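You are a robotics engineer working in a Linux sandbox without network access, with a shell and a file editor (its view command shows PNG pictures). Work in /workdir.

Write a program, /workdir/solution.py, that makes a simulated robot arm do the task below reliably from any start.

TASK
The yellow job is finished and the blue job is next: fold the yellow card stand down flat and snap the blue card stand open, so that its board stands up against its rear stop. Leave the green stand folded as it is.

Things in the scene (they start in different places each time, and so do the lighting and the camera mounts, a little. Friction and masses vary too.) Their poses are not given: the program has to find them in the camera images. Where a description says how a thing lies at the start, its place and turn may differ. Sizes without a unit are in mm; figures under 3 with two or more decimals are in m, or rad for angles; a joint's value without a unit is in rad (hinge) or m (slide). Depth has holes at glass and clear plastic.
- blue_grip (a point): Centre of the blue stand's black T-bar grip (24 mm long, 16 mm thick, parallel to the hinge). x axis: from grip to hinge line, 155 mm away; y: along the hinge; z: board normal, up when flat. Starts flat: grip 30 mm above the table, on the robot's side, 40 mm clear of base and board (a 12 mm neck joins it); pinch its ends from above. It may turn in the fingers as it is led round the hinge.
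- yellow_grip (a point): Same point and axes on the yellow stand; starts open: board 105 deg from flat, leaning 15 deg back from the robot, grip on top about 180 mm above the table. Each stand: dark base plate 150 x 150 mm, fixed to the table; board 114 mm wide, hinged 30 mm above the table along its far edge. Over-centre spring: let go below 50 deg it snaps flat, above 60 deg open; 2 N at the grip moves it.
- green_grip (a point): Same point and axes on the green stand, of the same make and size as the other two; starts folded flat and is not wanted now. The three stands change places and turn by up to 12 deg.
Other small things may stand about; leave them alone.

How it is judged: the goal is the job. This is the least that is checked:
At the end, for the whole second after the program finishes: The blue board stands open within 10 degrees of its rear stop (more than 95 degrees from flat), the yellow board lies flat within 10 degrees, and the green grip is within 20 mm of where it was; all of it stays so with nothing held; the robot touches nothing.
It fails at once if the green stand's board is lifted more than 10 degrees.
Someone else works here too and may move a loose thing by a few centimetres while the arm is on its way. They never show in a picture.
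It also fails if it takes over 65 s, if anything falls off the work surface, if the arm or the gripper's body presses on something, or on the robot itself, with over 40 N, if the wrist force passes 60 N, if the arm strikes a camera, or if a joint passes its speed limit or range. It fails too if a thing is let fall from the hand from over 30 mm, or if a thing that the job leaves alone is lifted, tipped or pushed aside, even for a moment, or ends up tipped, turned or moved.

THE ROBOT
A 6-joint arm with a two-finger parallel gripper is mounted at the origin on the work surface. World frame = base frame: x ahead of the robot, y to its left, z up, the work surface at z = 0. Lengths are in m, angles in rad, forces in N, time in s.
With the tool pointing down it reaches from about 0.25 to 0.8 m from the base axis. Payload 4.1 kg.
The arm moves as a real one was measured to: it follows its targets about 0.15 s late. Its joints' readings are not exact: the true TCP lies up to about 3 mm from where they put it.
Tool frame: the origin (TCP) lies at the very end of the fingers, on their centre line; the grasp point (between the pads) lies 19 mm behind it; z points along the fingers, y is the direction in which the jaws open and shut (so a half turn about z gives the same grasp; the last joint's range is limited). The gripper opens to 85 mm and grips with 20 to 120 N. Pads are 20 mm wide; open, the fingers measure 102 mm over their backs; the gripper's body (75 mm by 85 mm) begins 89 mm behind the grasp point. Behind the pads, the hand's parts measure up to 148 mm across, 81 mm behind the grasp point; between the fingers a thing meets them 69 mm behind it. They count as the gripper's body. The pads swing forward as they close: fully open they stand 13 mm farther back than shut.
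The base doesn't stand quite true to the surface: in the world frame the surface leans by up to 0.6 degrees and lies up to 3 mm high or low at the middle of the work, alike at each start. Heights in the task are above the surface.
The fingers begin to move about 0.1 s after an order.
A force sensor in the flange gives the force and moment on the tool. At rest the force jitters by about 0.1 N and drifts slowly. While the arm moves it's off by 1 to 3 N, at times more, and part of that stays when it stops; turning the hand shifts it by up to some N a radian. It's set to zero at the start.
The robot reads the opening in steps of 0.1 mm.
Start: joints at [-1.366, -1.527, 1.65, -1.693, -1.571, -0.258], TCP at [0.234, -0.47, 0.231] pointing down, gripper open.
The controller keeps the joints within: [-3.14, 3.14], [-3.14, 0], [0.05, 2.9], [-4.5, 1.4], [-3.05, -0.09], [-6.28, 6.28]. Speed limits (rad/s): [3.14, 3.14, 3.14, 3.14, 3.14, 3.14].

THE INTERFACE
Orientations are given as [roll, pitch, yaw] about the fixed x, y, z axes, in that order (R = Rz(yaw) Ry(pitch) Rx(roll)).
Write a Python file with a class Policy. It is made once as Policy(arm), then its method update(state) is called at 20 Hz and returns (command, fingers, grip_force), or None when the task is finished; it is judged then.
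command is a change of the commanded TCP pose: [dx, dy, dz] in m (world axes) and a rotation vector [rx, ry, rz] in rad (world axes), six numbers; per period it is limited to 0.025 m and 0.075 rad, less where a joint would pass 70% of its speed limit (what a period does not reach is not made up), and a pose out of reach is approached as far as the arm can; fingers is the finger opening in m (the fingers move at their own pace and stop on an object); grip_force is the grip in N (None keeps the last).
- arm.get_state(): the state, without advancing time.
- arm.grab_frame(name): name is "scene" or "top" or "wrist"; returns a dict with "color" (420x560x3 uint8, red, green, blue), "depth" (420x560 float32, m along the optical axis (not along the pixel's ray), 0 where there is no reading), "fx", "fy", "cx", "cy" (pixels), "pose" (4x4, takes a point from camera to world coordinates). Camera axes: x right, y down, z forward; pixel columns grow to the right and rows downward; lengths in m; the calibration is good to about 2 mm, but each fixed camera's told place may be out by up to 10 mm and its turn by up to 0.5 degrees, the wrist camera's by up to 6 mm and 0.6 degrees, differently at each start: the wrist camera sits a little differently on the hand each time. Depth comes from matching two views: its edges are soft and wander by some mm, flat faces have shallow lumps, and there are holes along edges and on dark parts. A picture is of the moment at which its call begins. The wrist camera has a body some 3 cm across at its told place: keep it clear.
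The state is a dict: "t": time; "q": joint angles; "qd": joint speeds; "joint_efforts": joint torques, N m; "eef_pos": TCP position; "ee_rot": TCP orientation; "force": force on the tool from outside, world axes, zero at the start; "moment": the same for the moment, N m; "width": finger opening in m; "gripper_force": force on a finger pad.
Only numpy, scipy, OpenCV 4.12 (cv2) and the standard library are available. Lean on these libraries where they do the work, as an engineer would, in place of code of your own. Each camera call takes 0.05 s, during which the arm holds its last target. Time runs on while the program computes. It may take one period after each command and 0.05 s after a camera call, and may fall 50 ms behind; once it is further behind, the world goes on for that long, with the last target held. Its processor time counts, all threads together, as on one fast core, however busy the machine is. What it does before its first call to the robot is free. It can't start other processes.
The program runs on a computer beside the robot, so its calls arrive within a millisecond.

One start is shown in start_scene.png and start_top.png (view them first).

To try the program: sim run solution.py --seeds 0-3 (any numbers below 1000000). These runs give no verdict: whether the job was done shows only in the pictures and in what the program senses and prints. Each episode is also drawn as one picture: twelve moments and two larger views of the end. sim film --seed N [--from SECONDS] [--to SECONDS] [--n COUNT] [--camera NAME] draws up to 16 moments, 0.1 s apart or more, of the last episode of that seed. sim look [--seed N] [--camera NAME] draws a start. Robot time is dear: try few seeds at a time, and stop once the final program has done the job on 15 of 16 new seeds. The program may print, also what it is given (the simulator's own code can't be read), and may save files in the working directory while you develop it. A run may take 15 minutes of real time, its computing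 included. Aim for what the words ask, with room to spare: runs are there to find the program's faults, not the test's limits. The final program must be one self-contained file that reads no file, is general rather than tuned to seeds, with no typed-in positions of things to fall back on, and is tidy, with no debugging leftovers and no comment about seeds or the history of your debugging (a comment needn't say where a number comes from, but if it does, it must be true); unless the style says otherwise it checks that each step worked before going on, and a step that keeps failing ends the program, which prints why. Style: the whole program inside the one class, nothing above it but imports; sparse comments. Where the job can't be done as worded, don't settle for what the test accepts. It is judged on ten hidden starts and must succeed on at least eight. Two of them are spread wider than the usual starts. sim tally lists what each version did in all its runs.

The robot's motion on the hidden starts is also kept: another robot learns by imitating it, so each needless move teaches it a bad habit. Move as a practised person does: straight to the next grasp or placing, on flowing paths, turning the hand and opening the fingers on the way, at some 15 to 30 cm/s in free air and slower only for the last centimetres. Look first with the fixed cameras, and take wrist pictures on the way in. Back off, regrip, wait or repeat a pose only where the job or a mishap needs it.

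View /workdir/start_scene.png

View /workdir/start_top.png

```bash
cd /workdir; ls -la; sim --help; sim run --help; sim look --help; nproc
```

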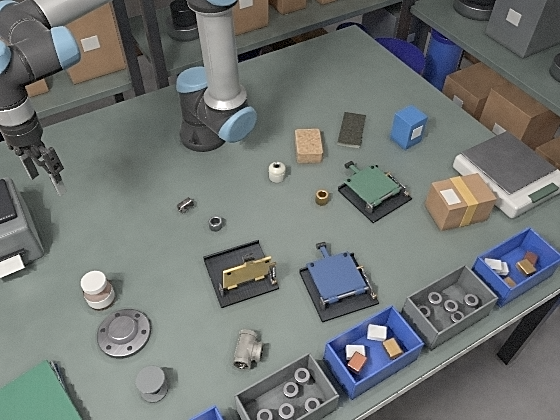

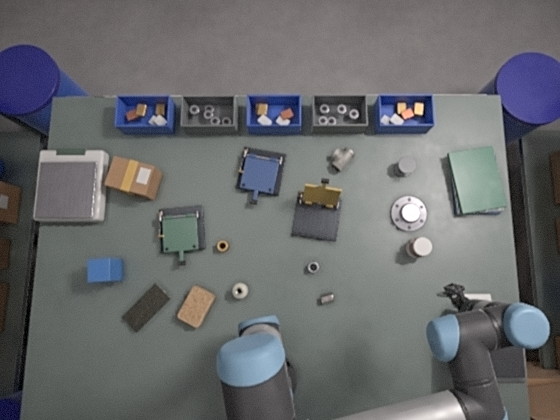

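```text
total 724
drwxr-xr-x  3 agent agent   4096 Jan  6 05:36 .
drwxr-xr-x 23 root  root    4096 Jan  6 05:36 ..
drwxr-xr-x  2 agent agent   4096 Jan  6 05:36 pics
-rw-r--r--  1 agent agent 395412 Jan  1  1970 start_scene.png
-rw-r--r--  1 agent agent 328577 Jan  1  1970 start_top.png
usage: sim [-h] {run,look,film,tally} ...

positional arguments:
  {run,look,film,tally}

options:
  -h, --help            show this help message and exit
usage: sim run [-h] [--seeds SEEDS] [--film] program

positional arguments:
  program

options:
  -h, --help     show this help message and exit
  --seeds SEEDS
  --film
usage: sim look [-h] [--seed SEED] [--camera CAMERA]

options:
  -h, --help       show this help message and exit
  --seed SEED
  --camera CAMERA
4
```

```bash
cd /workdir; mkdir -p data; cat > cap.py <<'E'
import pickle, os, time
class Policy:
    def __init__(s, arm): s.arm=arm
    def update(s, st):
        d={n:s.arm.grab_frame(n) for n in ("scene","top","wrist")}
        d['state']=st
        k=int(abs(d['top']['pose'][0,3])*1e7)
        pickle.dump(d,open(f'/workdir/data/c{k}.pkl','wb'))
        print(k, st)
        for n in ("scene","top","wrist"): print(n,{k:v for k,v in d[n].items() if k not in('color','depth')})
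        return None
E
time sim run cap.py --seeds 0-7 > cap.log; head -60 cap.log; grep -i seed cap.log; ls data pics; python -c "import matplotlib; print(1)"
```

```text
seed 0: ran (1.45 s)
  peaks (forces smoothed over 0.04 s; joint_speed as a share of its limit): {'wrist_N': 0.04, 'joint_speed': 0.0}
  printed:
    3115684 {'t': 0.0, 'q': array([-1.366104, -1.527108,  1.649616, -1.6932  , -1.5708  , -0.25812 ]), 'qd': array([ 0.00094743, -0.00016621, -0.00129715, -0.00076845, -0.00128557,
           -0.00027024]), 'joint_efforts': array([-1.01528904e-01, -2.47848204e+01, -2.29536529e+01, -2.56213775e+00,
           -9.19024089e-03,  1.71209944e-02]), 'eef_pos': array([ 0.2343775 , -0.46975741,  0.23115494]), 'ee_rot': array([-3.14156957e+00,  1.01808248e-04, -1.10798400e+00]), 'force': array([0., 0., 0.]), 'moment': array([-4.26964389e-05, -6.00752536e-04,  3.63401457e-04]), 'gripper_force': 0.0, 'width': 0.085412}
    scene {'fx': 528.4220507703901, 'fy': 528.4220507703901, 'cx': 279.6404023793494, 'cy': 207.45196949782672, 'pose': array([[ 0.50070134,  0.68094909, -0.53442165,  1.19031996],
           [ 0.86557701, -0.38770193,  0.31696   , -0.44293221],
           [ 0.00863732, -0.6212854 , -0.78353676,  1.16229   ],
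           [ 0.        ,  0.        ,  0.        ,  1.        ]])}
    top {'fx': 386.2187433449833, 'fy': 386.2187433449833, 'cx': 281.46897370195825, 'cy': 212.94940809254723, 'pose': array([[-1.01465520e-02, -9.84398168e-01,  1.75662444e-01,
             3.11568440e-01],
           [-9.99947717e-01,  1.02117869e-02, -5.32596340e-04,
            -4.76057738e-02],
           [-1.26954059e-03, -1.75658664e-01, -9.84450315e-01,
             1.26834682e+00],
           [ 0.00000000e+00,  0.00000000e+00,  0.00000000e+00,
             1.00000000e+00]])}
    wrist {'fx': 365.9383620860452, 'fy': 365.9383620860452, 'cx': 282.8437707221512, 'cy': 200.63595204218745, 'pose': array([[-8.94644163e-01, -4.33103047e-01, -1.09697637e-01,
             2.81417462e-01],
           [-4.46778371e-01,  8.67780214e-01,  2.17592711e-01,
            -5.27904199e-01],
           [ 9.53373109e-04,  2.43678580e-01, -9.69855577e-01,
             4.20193366e-01],
           [ 0.00000000e+00,  0.00000000e+00,  0.00000000e+00,
             1.00000000e+00]])}
seed 1: ran (1.45 s)
  peaks (forces smoothed over 0.04 s; joint_speed as a share of its limit): {'wrist_N': 0.04, 'joint_speed': 0.0}
  printed:
    2890474 {'t': 0.0, 'q': array([-1.366104, -1.527096,  1.649604, -1.693212, -1.5708  , -0.258096]), 'qd': array([ 0.00024367,  0.00032989, -0.00114705, -0.00038725,  0.00067279,
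            0.00061775]), 'joint_efforts': array([ -0.0922301 , -24.84105021, -22.93242985,  -2.55576966,
             0.03819439,   0.03990052]), 'eef_pos': array([ 0.23437929, -0.46976603,  0.23115592]), 'ee_rot': array([-3.14157264e+00,  9.02062690e-05, -1.10800800e+00]), 'force': array([0., 0., 0.]), 'moment': array([0.00696306, 0.00464177, 0.00262376]), 'gripper_force': 0.0, 'width': 0.085412}
    scene {'fx': 528.4220507703901, 'fy': 528.4220507703901, 'cx': 279.6404023793494, 'cy': 207.45196949782672, 'pose': array([[ 0.52151824,  0.66061713, -0.54000346,  1.19500429],
           [ 0.85313827, -0.39395573,  0.34198535, -0.4630648 ],
           [ 0.01318392, -0.63904921, -0.76905285,  1.12004816],
           [ 0.        ,  0.        ,  0.        ,  1.        ]])}
    top {'fx': 386.2187433449833, 'fy': 386.2187433449833, 'cx': 281.46897370195825, 'cy': 212.94940809254723, 'pose': array([[-0.0196913 , -0.98266044,  0.18436571,  0.28904746],
           [-0.99975831,  0.02115583,  0.00597974, -0.03557099],
           [-0.00977646, -0.1842034 , -0.98283952,  1.286177  ],
           [ 0.        ,  0.        ,  0.        ,  1.        ]])}
    wrist {'fx': 365.9383620860452, 'fy': 365.9383620860452, 'cx': 282.8437707221512, 'cy': 200.63595204218745, 'pose': array([[-8.94644163e-01, -4.33103047e-01, -1.09697637e-01,
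             2.81414549e-01],
           [-4.46778371e-01,  8.67780214e-01,  2.17592711e-01,
            -5.27905295e-01],
           [ 9.53373109e-04,  2.43678580e-01, -9.69855577e-01,
             4.20193461e-01],
           [ 0.00000000e+00,  0.00000000e+00,  0.00000000e+00,
             1.00000000e+00]])}
seed 2: ran (1.45 s)
  peaks (forces smoothed over 0.04 s; joint_speed as a share of its limit): {'wrist_N': 0.04, 'joint_speed': 0.0}
  printed:
    3039460 {'t': 0.0, 'q': array([-1.36608 , -1.527096,  1.649604, -1.6932  , -1.570812, -0.258084]), 'qd': array([ 1.16756202e-04, -3.05511736e-04,  3.69179006e-04,  2.22935775e-05,
            1.79667700e-04, -1.01856147e-03]), 'joint_efforts': array([-1.01374860e-01, -2.48788485e+01, -2.29553287e+01, -2.56299259e+00,
           -5.29932667e-03, -3.09195780e-02]), 'eef_pos': array([ 0.23438619, -0.46975753,  0.23115472]), 'ee_rot': array([-3.14158118e+00,  1.04871820e-04, -1.10799600e+00]), 'force': array([0., 0., 0.]), 'moment': array([-0.00010689,  0.00101158,  0.00076283]), 'gripper_force': 0.0, 'width': 0.085412}
    scene {'fx': 528.4220507703901, 'fy': 528.4220507703901, 'cx': 279.6404023793494, 'cy': 207.45196949782672, 'pose': array([[ 0.49707231,  0.67849936, -0.54088607,  1.20841546],
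           [ 0.86768423, -0.39339241,  0.30391855, -0.43350389],
           [-0.00657193, -0.62038781, -0.78426767,  1.14418714],
           [ 0.        ,  0.        ,  0.        ,  1.        ]])}
    top {'fx': 386.2187433449833, 'fy': 386.2187433449833, 'cx': 281.46897370195825, 'cy': 212.94940809254723, 'pose': array([[ 0.01365048, -0.98330361,  0.18145982,  0.30394608],
           [-0.99962061, -0.01776179, -0.02105111, -0.02055485],
seed 0: ran (1.45 s)
seed 1: ran (1.45 s)
seed 2: ran (1.45 s)
seed 3: ran (1.45 s)
seed 4: ran (1.45 s)
seed 5: ran (1.45 s)
seed 6: ran (1.45 s)
seed 7: ran (1.45 s)
data:
c2848950.pkl
c2890474.pkl
c2909176.pkl
c3011136.pkl
c3039460.pkl
c3115684.pkl
c3165100.pkl
c3264914.pkl

pics:

real	0m8.017s
user	0m0.021s
sys	0m0.008s
Traceback (most recent call last):
  File "<string>", line 1, in <module>
    import matplotlib; print(1)
    ^^^^^^^^^^^^^^^^^
ModuleNotFoundError: No module named 'matplotlib'
```

```bash
cd /workdir; grep -oP "^    \d{7}" cap.log | awk '{system("mv data/c"$1".pkl data/s"NR-1".pkl")}'; tail -5 cap.log; cat > v.py <<'E'
import pickle,cv2,numpy as np
D=[pickle.load(open(f'data/s{i}.pkl','rb')) for i in range(8)]
im=np.vstack([np.hstack([D[r*3+c if r*3+c<8 else 0]['top' if r*3+c<8 else 'wrist']['color'] for c in range(3)]) for r in range(3)])
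cv2.imwrite('pics/tops.png',im[...,::-1])
def cloud(f):
    v,u=np.mgrid[:420,:560];z=f['depth']
    P=np.dstack([(u-f['cx'])/f['fx']*z,(v-f['cy'])/f['fy']*z,z])
    return P@f['pose'][:3,:3].T+f['pose'][:3,3]
rows=[]
for n,(x,y) in (('top',(140,130)),('scene',(195,150))):
    f=D[0][n];P=cloud(f)
    h=cv2.applyColorMap(np.clip((P[...,2]+.01)/.08*255,0,255).astype('u1'),cv2.COLORMAP_JET);h[f['depth']==0]=0
    rows.append(np.hstack([cv2.resize(a[y:y+175,x:x+220],None,fx=4,fy=4,interpolation=cv2.INTER_CUBIC) for a in (f['color'][...,::-1],h)]))
cv2.imwrite('pics/z.png',np.vstack(rows))
E
python v.py
```

View /workdir/pics/tops.png

View /workdir/pics/z.png

```text
           [ 9.53373109e-04,  2.43678580e-01, -9.69855577e-01,
             4.20194273e-01],
           [ 0.00000000e+00,  0.00000000e+00,  0.00000000e+00,
             1.00000000e+00]])}
8 run
```

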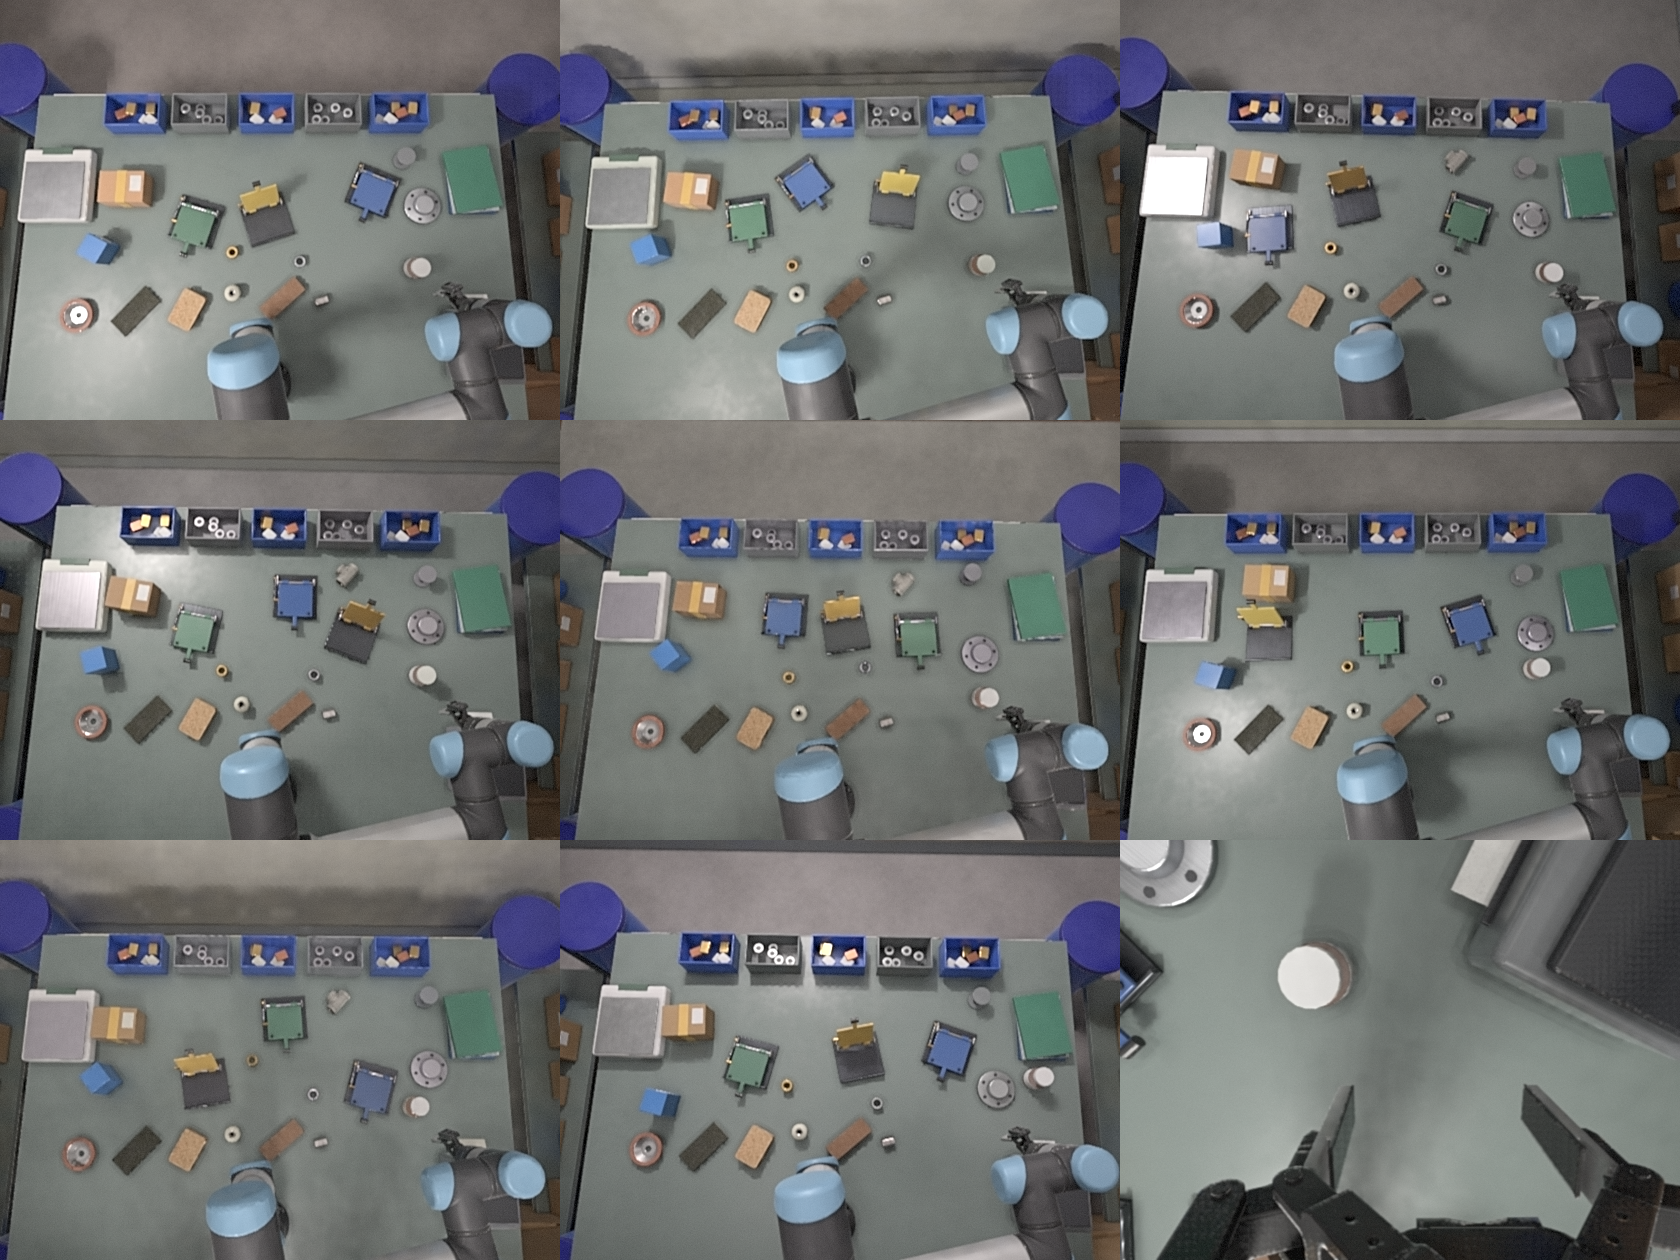

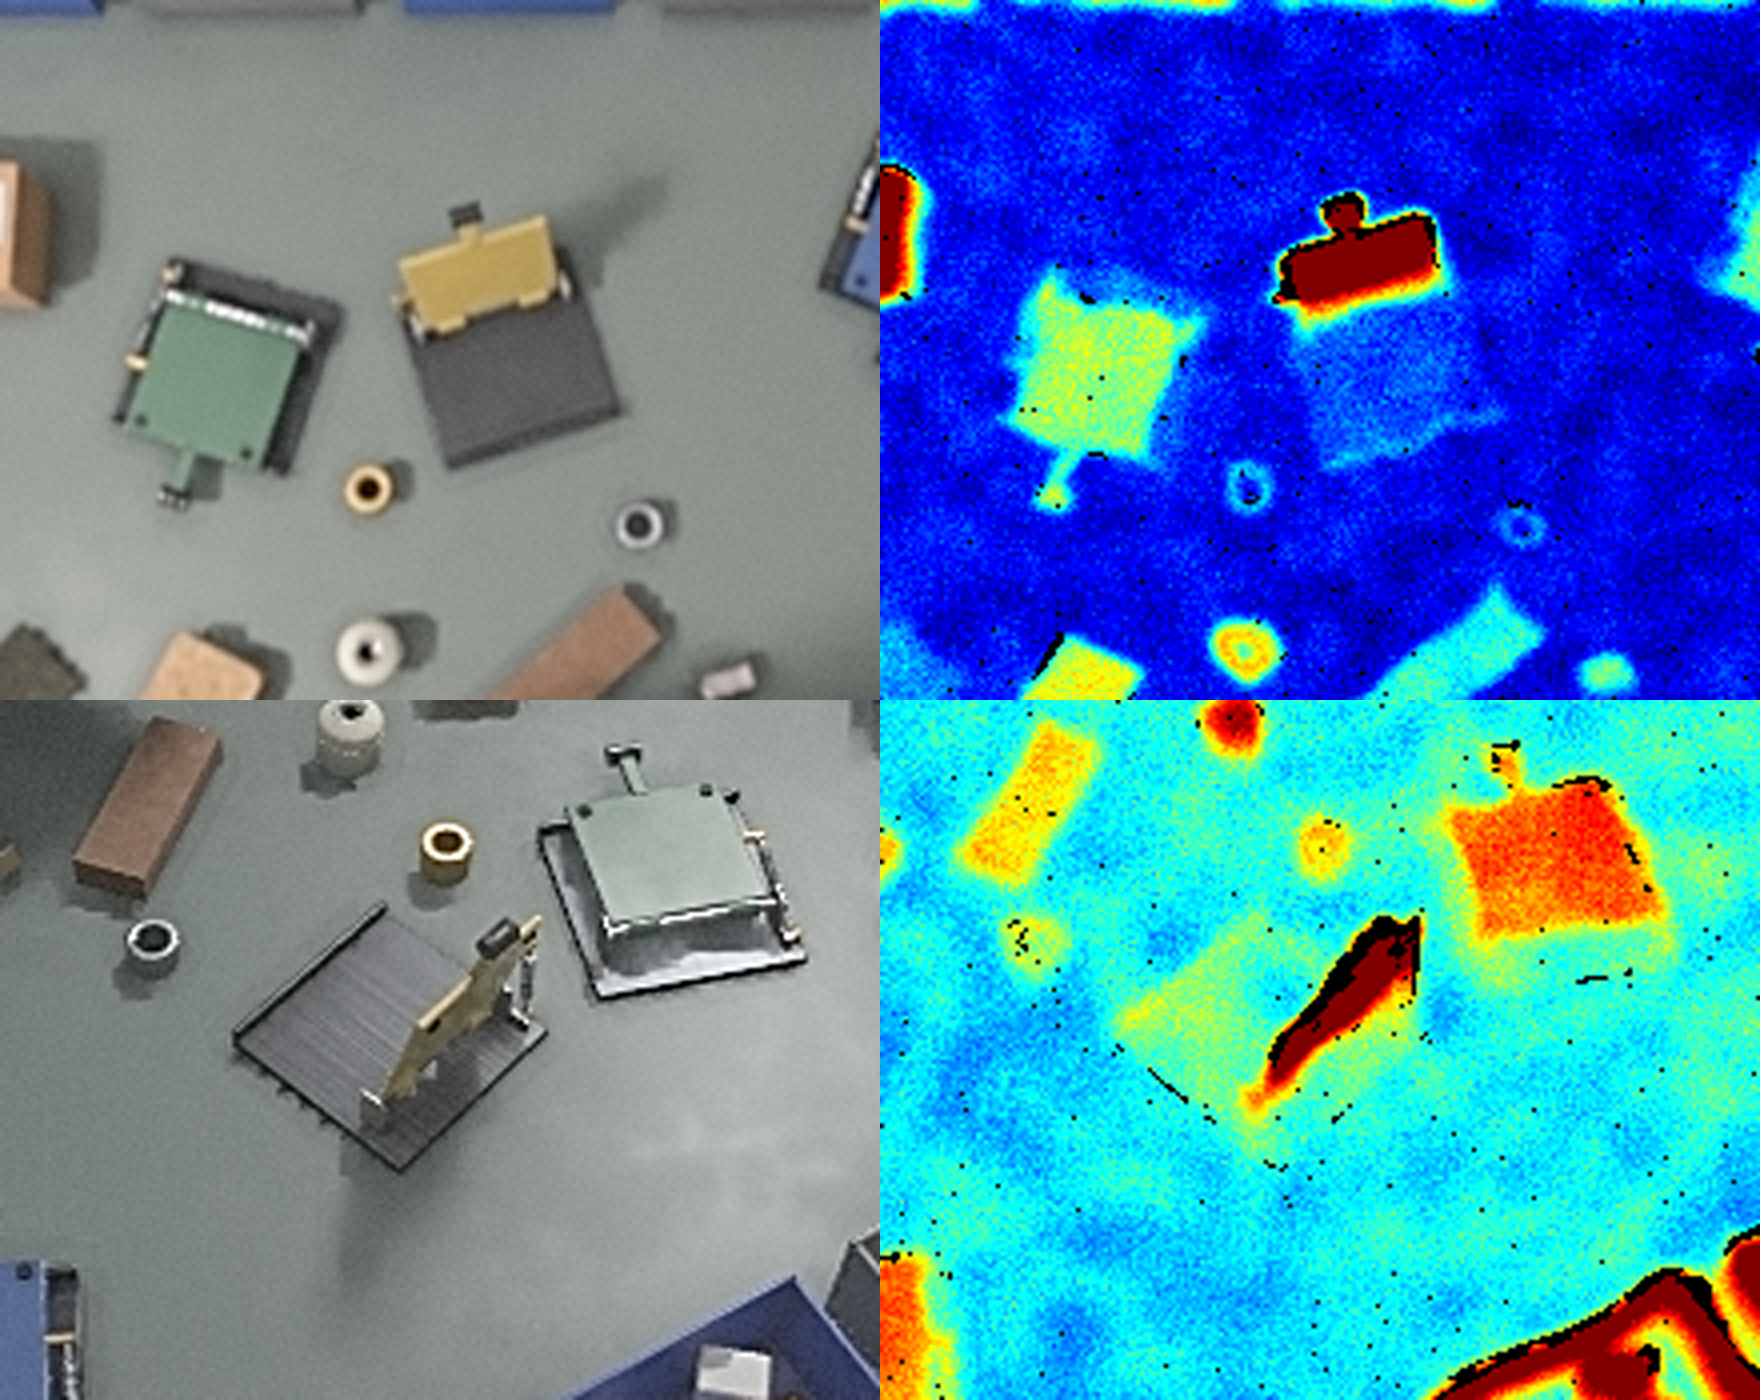

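```bash
cd /workdir; cat > u.py <<'E'
import pickle,cv2,numpy as np
from scipy.spatial.transform import Rotation as Rot
np.set_printoptions(precision=4,suppress=True,linewidth=160)
D=[pickle.load(open(f'data/s{i}.pkl','rb')) for i in range(8)]
def cloud(f):
    v,u=np.mgrid[:420,:560];z=f['depth']
    P=np.dstack([(u-f['cx'])/f['fx']*z,(v-f['cy'])/f['fy']*z,z])
    return P@f['pose'][:3,:3].T+f['pose'][:3,3]
def hit(f,u,v,z):
    d=f['pose'][:3,:3]@[(u-f['cx'])/f['fx'],(v-f['cy'])/f['fy'],1];o=f['pose'][:3,3]
    return o+d*(z-o[2])/d[2]
E
python - <<'E'
from u import *
f=D[0]['top'];print(hit(f,256,183.5,.18),hit(f,363,218,.03),hit(f,373,191,.03))
s=D[0]['state'];T=np.eye(4);T[:3,:3]=Rot.from_euler('xyz',s['ee_rot']).as_matrix();T[:3,3]=s['eef_pos']
print(np.linalg.inv(T)@D[0]['wrist']['pose'])
ims=[]
for d in D:
    f=d['wrist'];h=cv2.applyColorMap(np.clip((f['depth']-.1)/.15*255,0,255).astype('u1'),cv2.COLORMAP_JET);h[f['depth']==0]=0
    ims.append(np.hstack([f['color'][200:,140:,::-1],h[200:,140:]]))
cv2.imwrite('pics/z.png',np.vstack([np.hstack(ims[i:i+2]) for i in range(0,8,2)]))
E
```

View /workdir/pics/z.png

```text
[0.5934 0.0248 0.18  ] [ 0.5131 -0.3129  0.03  ] [ 0.6027 -0.3501  0.03  ]
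[[ 0.0003 -0.9699 -0.2436  0.073 ]
 [ 1.      0.0001  0.001  -0.0161]
 [-0.001  -0.2436  0.9699 -0.189 ]
 [ 0.      0.      0.      1.    ]]
```

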